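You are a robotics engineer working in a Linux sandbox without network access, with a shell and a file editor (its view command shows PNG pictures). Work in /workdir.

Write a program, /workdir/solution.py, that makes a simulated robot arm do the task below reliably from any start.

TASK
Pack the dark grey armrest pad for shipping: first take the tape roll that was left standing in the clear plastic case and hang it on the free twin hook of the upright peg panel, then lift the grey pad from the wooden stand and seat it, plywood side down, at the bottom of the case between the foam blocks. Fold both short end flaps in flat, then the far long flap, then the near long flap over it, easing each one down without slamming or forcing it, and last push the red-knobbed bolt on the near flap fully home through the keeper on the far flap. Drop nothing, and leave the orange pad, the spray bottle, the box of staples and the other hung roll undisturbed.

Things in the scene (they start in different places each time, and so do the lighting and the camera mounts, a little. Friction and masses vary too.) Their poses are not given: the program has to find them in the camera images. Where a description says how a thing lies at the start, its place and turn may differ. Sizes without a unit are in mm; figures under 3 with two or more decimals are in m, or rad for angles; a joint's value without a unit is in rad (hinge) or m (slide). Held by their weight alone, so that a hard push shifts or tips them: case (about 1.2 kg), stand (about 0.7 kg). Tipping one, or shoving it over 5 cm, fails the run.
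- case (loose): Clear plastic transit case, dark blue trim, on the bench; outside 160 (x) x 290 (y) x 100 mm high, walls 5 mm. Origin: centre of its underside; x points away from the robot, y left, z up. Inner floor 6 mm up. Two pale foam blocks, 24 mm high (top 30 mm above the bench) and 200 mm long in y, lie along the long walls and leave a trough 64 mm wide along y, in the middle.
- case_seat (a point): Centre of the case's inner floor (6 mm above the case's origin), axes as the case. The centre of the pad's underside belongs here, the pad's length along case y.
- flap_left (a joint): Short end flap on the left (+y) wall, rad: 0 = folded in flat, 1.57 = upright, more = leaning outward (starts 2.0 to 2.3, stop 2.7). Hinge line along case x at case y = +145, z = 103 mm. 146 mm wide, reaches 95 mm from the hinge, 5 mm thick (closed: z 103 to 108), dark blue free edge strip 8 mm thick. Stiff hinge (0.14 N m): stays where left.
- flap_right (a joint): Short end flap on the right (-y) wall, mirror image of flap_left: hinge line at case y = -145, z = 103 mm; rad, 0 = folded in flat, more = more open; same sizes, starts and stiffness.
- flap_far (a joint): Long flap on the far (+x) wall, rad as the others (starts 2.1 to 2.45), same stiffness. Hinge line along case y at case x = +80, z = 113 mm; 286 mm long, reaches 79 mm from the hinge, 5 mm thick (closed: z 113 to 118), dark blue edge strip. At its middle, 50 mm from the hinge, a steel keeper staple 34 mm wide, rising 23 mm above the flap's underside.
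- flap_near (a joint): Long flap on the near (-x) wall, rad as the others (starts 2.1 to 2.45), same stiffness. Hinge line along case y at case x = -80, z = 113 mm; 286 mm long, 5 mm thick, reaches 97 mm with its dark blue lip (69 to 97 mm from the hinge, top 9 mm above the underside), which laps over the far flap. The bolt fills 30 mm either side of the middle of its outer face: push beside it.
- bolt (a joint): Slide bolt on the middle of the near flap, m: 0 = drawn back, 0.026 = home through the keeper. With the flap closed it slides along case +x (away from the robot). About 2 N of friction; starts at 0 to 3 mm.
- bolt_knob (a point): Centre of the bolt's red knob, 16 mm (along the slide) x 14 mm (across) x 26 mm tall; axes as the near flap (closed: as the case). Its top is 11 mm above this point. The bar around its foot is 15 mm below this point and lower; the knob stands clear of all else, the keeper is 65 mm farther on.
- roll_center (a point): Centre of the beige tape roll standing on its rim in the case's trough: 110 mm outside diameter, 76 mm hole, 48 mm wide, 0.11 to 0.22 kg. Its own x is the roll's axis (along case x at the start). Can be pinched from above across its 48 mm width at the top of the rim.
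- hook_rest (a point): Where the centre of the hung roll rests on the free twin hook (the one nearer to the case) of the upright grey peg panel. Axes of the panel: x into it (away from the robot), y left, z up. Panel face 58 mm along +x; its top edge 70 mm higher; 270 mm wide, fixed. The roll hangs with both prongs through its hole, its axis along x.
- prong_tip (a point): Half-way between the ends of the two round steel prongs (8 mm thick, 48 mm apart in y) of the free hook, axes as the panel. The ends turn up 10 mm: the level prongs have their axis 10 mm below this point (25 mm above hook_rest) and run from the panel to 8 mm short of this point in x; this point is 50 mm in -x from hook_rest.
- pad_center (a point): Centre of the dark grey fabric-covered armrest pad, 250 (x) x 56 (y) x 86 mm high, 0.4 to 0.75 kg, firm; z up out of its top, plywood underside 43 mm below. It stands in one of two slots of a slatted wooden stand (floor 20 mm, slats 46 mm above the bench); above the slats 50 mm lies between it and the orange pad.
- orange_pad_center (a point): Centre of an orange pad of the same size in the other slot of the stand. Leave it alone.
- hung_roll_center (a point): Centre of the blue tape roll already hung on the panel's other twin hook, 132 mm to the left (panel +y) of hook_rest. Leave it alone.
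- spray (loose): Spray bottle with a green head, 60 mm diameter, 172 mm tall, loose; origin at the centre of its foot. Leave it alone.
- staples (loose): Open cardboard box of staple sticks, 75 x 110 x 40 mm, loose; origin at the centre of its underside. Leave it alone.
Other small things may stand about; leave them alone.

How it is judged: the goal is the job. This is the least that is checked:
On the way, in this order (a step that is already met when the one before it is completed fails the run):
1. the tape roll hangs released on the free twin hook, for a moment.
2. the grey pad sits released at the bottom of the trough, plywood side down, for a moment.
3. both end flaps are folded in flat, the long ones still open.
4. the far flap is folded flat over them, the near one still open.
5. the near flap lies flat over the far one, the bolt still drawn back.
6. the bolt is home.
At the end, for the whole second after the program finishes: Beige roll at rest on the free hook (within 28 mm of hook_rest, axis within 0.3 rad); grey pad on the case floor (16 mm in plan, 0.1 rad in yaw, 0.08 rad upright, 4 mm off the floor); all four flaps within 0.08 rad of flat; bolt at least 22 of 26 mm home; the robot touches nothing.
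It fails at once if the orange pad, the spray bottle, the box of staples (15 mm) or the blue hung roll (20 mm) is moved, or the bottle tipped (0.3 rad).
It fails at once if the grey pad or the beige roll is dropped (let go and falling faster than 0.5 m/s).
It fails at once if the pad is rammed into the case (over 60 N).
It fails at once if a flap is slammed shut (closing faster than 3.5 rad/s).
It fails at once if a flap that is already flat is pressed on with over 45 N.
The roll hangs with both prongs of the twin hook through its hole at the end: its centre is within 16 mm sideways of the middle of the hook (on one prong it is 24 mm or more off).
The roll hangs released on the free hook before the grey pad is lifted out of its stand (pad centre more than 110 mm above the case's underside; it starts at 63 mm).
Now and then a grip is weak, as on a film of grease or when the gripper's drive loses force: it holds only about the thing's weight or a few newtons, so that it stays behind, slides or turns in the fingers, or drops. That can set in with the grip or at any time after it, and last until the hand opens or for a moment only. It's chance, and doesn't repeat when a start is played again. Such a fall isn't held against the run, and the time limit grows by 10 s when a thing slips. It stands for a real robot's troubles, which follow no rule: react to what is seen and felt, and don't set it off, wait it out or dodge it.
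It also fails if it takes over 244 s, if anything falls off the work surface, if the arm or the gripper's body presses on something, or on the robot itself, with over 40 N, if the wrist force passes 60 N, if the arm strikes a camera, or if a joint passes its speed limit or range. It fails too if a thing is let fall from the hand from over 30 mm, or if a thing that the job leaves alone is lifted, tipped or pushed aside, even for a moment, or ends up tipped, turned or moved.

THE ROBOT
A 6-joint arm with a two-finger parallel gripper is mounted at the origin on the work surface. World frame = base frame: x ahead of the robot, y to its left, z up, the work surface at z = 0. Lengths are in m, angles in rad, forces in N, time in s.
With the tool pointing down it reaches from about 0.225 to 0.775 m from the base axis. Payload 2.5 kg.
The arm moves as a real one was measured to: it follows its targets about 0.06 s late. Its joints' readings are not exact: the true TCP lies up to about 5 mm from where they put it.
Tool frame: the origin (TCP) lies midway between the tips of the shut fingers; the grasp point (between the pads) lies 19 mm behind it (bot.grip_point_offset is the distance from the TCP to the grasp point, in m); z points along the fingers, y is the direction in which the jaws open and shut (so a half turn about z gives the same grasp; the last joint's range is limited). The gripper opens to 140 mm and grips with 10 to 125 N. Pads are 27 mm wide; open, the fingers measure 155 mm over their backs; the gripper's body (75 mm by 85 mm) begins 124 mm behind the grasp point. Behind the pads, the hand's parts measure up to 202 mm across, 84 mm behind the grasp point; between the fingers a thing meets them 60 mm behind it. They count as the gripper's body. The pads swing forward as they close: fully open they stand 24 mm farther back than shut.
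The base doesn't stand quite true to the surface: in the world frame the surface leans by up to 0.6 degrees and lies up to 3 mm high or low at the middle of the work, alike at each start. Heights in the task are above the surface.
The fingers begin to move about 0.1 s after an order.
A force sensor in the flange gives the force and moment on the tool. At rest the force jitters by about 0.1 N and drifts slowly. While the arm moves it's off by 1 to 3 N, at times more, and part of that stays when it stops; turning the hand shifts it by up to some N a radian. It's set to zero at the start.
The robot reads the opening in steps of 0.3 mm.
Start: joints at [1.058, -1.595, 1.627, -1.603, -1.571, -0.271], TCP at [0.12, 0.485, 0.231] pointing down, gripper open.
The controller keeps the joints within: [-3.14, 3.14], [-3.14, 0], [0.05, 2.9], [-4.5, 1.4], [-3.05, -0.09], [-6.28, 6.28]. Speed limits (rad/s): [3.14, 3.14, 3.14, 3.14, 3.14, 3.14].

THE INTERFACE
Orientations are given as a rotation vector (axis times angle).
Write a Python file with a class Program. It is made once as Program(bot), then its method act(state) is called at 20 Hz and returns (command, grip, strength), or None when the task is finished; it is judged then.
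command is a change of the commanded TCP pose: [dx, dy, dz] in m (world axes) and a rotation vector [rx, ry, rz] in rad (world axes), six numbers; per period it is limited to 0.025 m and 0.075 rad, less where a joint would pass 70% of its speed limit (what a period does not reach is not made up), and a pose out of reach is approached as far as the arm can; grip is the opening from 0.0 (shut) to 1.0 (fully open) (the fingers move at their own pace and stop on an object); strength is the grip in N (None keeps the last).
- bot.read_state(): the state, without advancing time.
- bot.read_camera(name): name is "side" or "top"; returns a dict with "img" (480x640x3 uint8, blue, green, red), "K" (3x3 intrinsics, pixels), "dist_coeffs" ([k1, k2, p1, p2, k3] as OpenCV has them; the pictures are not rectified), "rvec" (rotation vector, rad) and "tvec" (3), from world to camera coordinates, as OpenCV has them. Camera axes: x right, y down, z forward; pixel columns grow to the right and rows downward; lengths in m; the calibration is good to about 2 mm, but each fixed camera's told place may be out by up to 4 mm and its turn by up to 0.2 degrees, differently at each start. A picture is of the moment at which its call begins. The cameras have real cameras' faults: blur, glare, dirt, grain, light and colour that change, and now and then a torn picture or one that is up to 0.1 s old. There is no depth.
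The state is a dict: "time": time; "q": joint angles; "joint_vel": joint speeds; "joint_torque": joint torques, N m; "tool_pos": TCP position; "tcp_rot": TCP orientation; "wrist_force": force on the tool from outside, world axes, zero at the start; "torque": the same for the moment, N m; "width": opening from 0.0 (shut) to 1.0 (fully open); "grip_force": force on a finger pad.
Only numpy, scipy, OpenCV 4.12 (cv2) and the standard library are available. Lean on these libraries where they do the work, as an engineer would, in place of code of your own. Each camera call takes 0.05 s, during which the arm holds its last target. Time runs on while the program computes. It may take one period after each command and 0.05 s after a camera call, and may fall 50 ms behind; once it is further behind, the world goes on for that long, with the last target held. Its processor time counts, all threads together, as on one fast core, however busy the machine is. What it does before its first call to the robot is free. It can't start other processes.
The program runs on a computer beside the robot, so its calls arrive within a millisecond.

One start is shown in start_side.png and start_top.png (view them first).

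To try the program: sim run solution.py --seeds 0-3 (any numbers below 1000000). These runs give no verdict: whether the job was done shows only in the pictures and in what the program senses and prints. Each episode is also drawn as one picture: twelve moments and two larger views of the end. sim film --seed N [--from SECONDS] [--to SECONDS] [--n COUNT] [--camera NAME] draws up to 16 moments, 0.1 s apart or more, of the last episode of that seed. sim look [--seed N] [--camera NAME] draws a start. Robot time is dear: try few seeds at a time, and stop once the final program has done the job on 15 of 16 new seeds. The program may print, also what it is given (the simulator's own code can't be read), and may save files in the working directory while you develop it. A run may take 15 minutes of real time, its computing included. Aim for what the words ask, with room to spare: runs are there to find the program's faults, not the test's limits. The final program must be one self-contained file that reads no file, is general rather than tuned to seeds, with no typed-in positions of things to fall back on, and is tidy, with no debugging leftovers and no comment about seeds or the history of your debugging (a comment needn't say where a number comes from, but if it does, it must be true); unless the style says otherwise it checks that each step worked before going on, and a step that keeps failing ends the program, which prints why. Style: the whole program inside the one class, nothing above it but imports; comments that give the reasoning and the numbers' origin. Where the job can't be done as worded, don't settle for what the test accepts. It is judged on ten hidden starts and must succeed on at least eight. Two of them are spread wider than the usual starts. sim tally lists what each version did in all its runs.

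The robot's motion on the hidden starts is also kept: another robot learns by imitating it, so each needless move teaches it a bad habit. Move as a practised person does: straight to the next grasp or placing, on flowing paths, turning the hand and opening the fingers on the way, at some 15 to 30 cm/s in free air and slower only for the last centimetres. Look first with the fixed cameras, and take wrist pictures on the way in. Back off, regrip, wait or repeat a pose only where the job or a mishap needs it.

View /workdir/start_side.png

View /workdir/start_top.png

```bash
cd /workdir; ls -la; sim --help; sim run --help; sim look --help; sim film --help; nproc; python3 -c "import cv2, scipy, numpy; print(cv2.__version__, scipy.__version__, numpy.__version__)"; pip list 2>/dev/null
```

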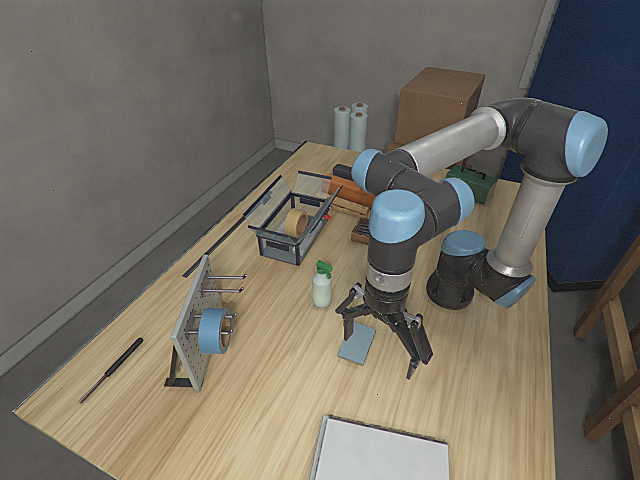

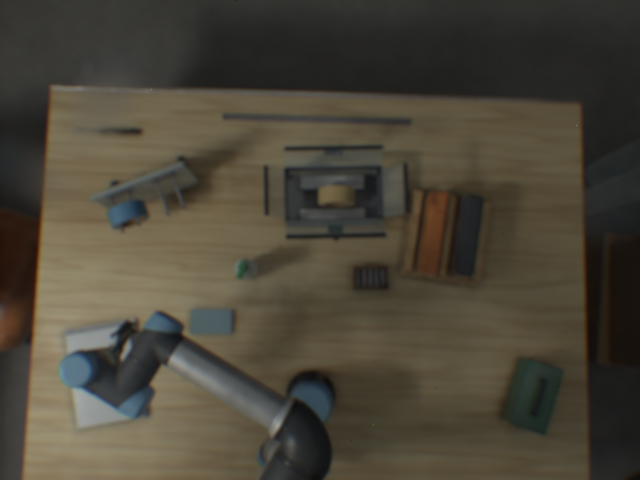

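```text
total 776
drwxr-xr-x  3 agent agent   4096 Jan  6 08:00 .
drwxr-xr-x 23 root  root    4096 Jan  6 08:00 ..
drwxr-xr-x  2 agent agent   4096 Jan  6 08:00 pics
-rw-r--r--  1 agent agent 538823 Jan  1  1970 start_side.png
-rw-r--r--  1 agent agent 240572 Jan  1  1970 start_top.png
usage: sim [-h] {run,look,film,tally} ...

positional arguments:
  {run,look,film,tally}

options:
  -h, --help            show this help message and exit
usage: sim run [-h] [--seeds SEEDS] [--film] program

positional arguments:
  program

options:
  -h, --help     show this help message and exit
  --seeds SEEDS
  --film
usage: sim look [-h] [--seed SEED] [--camera CAMERA]

options:
  -h, --help       show this help message and exit
  --seed SEED
  --camera CAMERA
usage: sim film [-h] [--seed SEED] [--from START] [--to STOP] [--n N]
                [--camera CAMERA]

options:
  -h, --help       show this help message and exit
  --seed SEED
  --from START
  --to STOP
  --n N
  --camera CAMERA
4
4.12.0 1.16.1 2.3.5
```

```bash
cd /workdir; sim tally; for s in 0 1 2 3; do sim look --seed $s; done; ls pics; python3 -c "
import cv2
a=cv2.imread('start_side.png');b=cv2.imread('start_top.png')
cv2.imwrite('/tmp/a.png',cv2.resize(a[140:410,150:420],None,fx=4,fy=4,interpolation=cv2.INTER_CUBIC))
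cv2.imwrite('/tmp/b.png',cv2.convertScaleAbs(cv2.resize(b[110:310,70:510],None,fx=3.5,fy=3.5,interpolation=cv2.INTER_CUBIC),alpha=1.7))
"
```

View /tmp/a.png

View /tmp/b.png

```text
no runs yet
picture: /workdir/pics/look_1.png
picture: /workdir/pics/look_2.png
picture: /workdir/pics/look_3.png
picture: /workdir/pics/look_4.png
look_1.png
look_2.png
look_3.png
look_4.png
```

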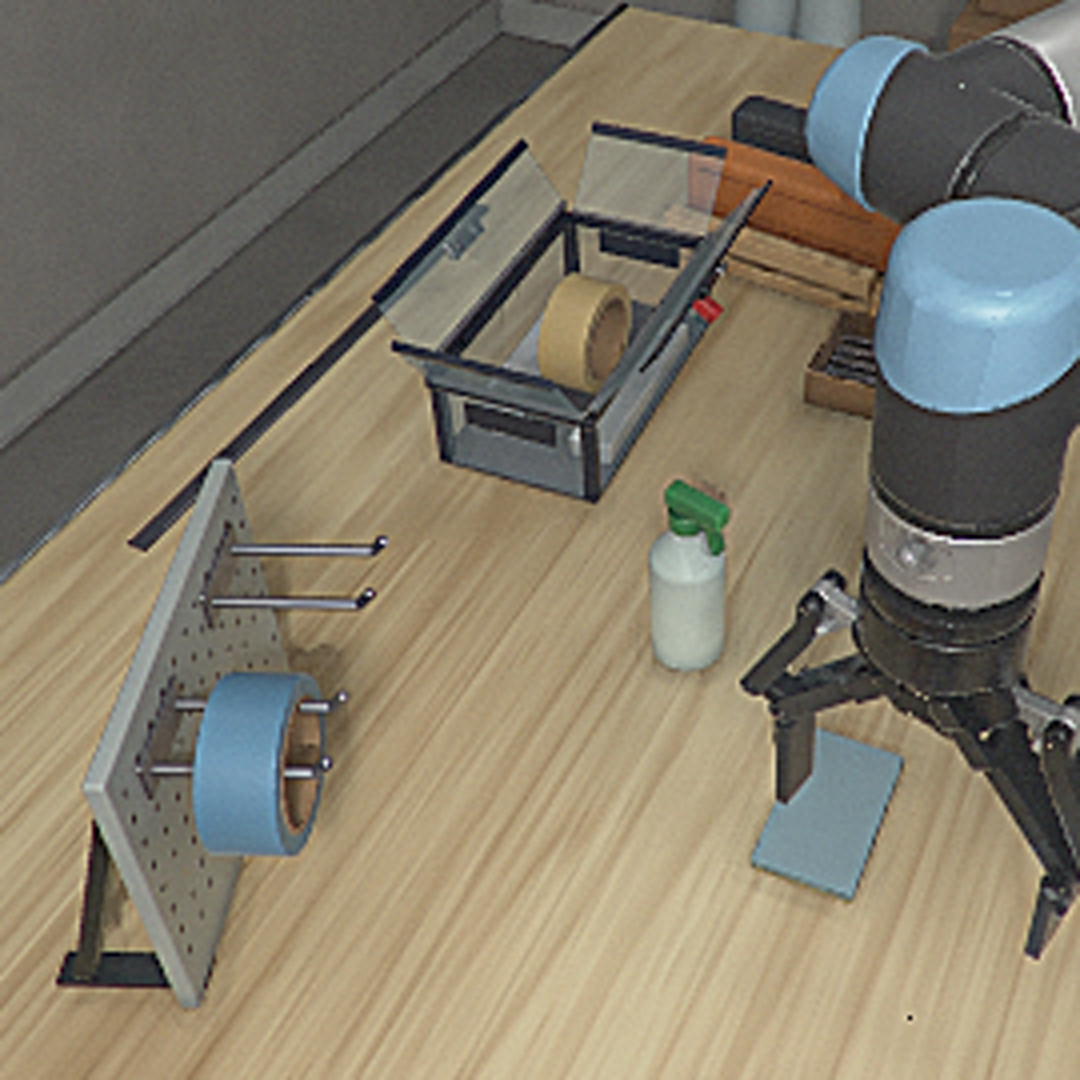

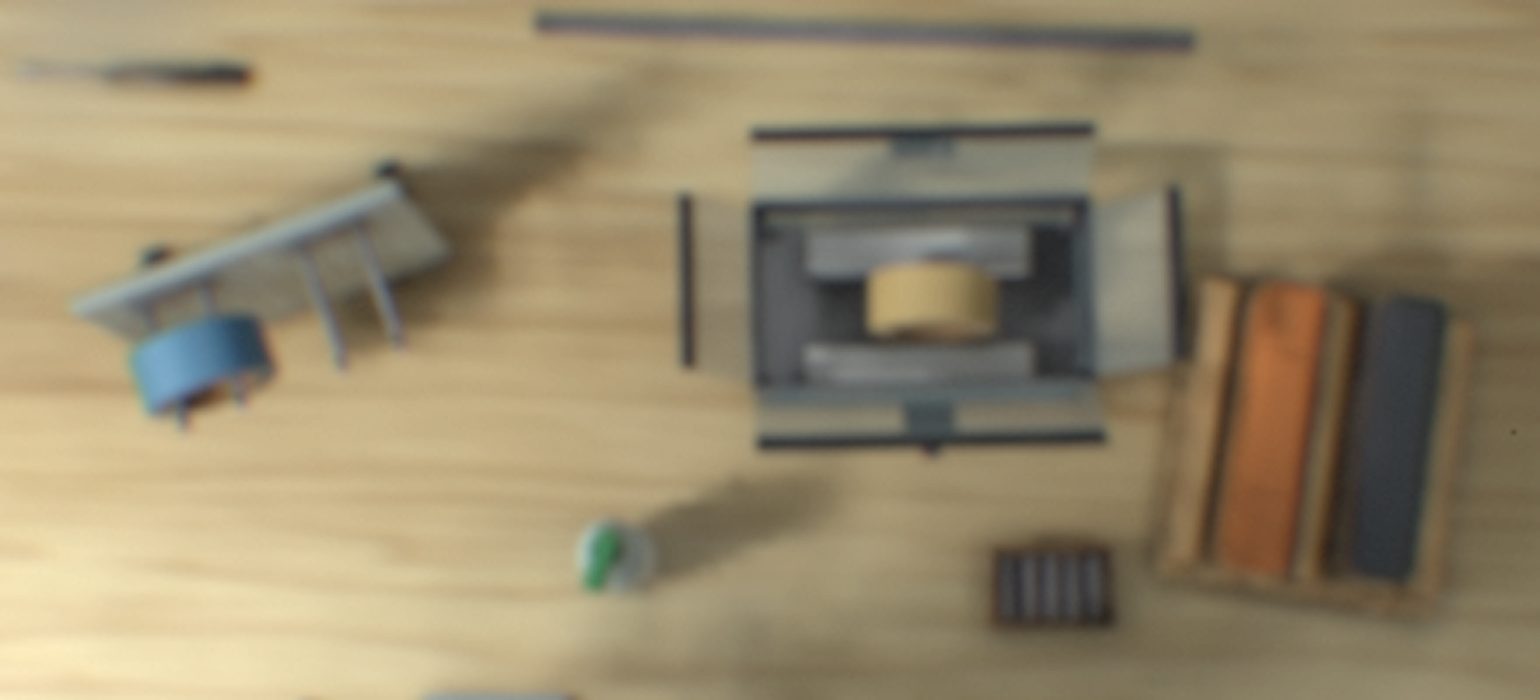

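View /workdir/pics/look_1.png

View /workdir/pics/look_2.png

View /workdir/pics/look_3.png

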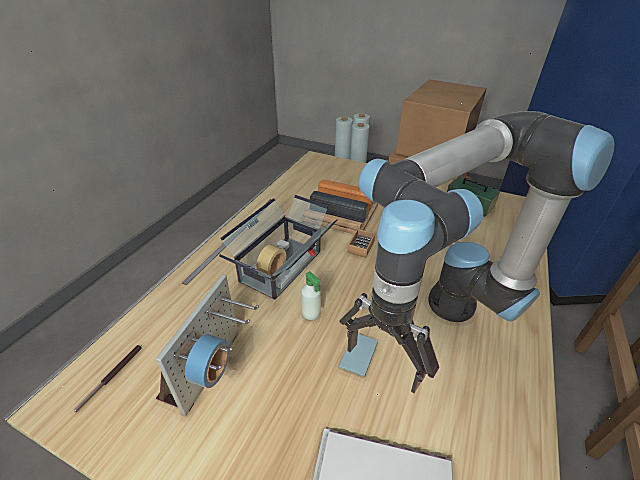

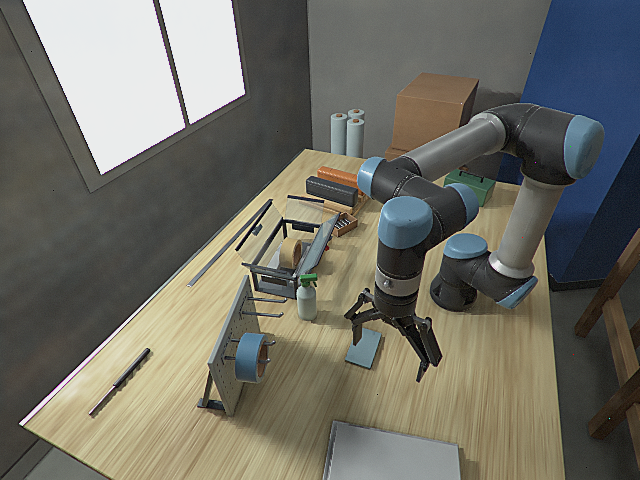

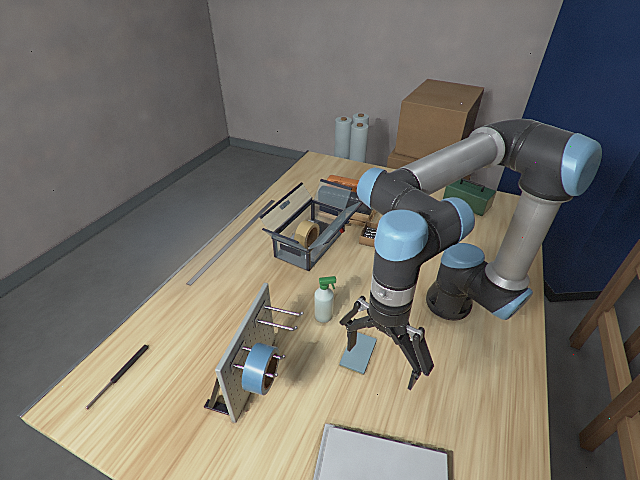

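```bash
mkdir -p /workdir/data; cd /workdir; cat > capture.py <<'E'
import numpy as np, pickle, os, time
class Program:
    def __init__(s, bot):
        s.bot=bot
        d={'state':bot.read_state(),'off':bot.grip_point_offset,'side':[],'top':[]}
        for i in range(3):
            for n in ('side','top'):
                d[n].append(bot.read_camera(n))
        k=len([f for f in os.listdir('/workdir/data') if f.startswith('cap')])
        pickle.dump(d,open('/workdir/data/cap_%03d_%d.pkl'%(k,time.time_ns()%100000),'wb'))
        print(k, d['state'], d['off'], [a for a in dir(bot) if not a.startswith('_')])
        for n in ('side','top'): print({k:v for k,v in d[n][0].items() if k!='img'})
    def act(s,state): return None
E
time sim run capture.py --seeds 0-1; ls data pics
```

```text
seed 0: ran (1.6 s)
  peaks (forces smoothed over 0.04 s; joint_speed as a share of its limit): {'wrist_N': 0.02, 'joint_speed': 0.0}
  printed:
    0 {'time': 0.0, 'q': array([ 1.057692, -1.5945  ,  1.627212, -1.6035  , -1.5708  , -0.27132 ]), 'joint_vel': array([ 1.53664293e-03, -1.26810330e-03, -3.70960148e-03, -1.38486757e-03,
           -3.08621844e-03,  8.49610315e-05]), 'joint_torque': array([ 3.03676169e-01, -2.28048865e+01, -2.36773421e+01, -2.67135651e+00,
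            2.15712688e-02,  1.90441738e-02]), 'tool_pos': array([0.1197229 , 0.48545933, 0.23119296]), 'tcp_rot': array([ 2.47312415e+00,  1.93732289e+00, -9.87098267e-06]), 'wrist_force': array([0., 0., 0.]), 'torque': array([-5.66847797e-05, -7.97572960e-04,  4.82460178e-04]), 'grip_force': 0.0, 'width': 1.0001} 0.0188 ['MotionError', 'grip_point_offset', 'read_camera', 'read_state']
    {'K': array([[366.35,   0.  , 321.98],
           [  0.  , 366.46, 233.03],
           [  0.  ,   0.  ,   1.  ]]), 'dist_coeffs': array([-0.0326 ,  0.03686, -0.00016, -0.00024, -0.01284]), 'rvec': array([ 0.5663351 , -2.60764269,  1.28171308]), 'tvec': array([0.42512748, 0.22727448, 1.20376827])}
    {'K': array([[611.73333333,   0.        , 316.20666667],
           [  0.        , 611.45333333, 243.40666667],
           [  0.        ,   0.        ,   1.        ]]), 'dist_coeffs': array([0., 0., 0., 0., 0.]), 'rvec': array([ 2.14349228, -2.15612995,  0.15061029]), 'tvec': array([0.00331455, 0.47995916, 1.83284441])}
seed 1: ran (1.6 s)
  peaks (forces smoothed over 0.04 s; joint_speed as a share of its limit): {'wrist_N': 0.02, 'joint_speed': 0.0}
  printed:
    1 {'time': 0.0, 'q': array([ 1.057704, -1.5945  ,  1.6272  , -1.6035  , -1.5708  , -0.271296]), 'joint_vel': array([-1.02987305e-03,  5.41111469e-04, -3.16220787e-03,  5.31622353e-06,
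            4.05559441e-03,  3.32331481e-03]), 'joint_torque': array([  0.31398894, -22.86724771, -23.6538048 ,  -2.66429403,
             0.07412285,   0.04430764]), 'tool_pos': array([0.11971917, 0.48546449, 0.23119886]), 'tcp_rot': array([2.47313939e+00, 1.93731089e+00, 7.54025252e-06]), 'wrist_force': array([0., 0., 0.]), 'torque': array([0.00924432, 0.00616253, 0.00348336]), 'grip_force': 0.0, 'width': 1.0001} 0.0188 ['MotionError', 'grip_point_offset', 'read_camera', 'read_state']
    {'K': array([[366.35,   0.  , 321.98],
           [  0.  , 366.46, 233.03],
           [  0.  ,   0.  ,   1.  ]]), 'dist_coeffs': array([-0.0326 ,  0.03686, -0.00016, -0.00024, -0.01284]), 'rvec': array([ 0.50738749, -2.61332893,  1.260675  ]), 'tvec': array([0.43655275, 0.20198191, 1.22597376])}
    {'K': array([[611.73333333,   0.        , 316.20666667],
           [  0.        , 611.45333333, 243.40666667],
           [  0.        ,   0.        ,   1.        ]]), 'dist_coeffs': array([0., 0., 0., 0., 0.]), 'rvec': array([ 2.12336452, -2.16701278,  0.15234503]), 'tvec': array([0.02461434, 0.47765223, 1.85466096])}
2 run
data:
cap_000_77732.pkl
cap_001_57094.pkl

pics:
look_1.png
look_2.png
look_3.png
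look_4.png

real	0m18.325s
user	0m0.075s
sys	0m0.016s
```

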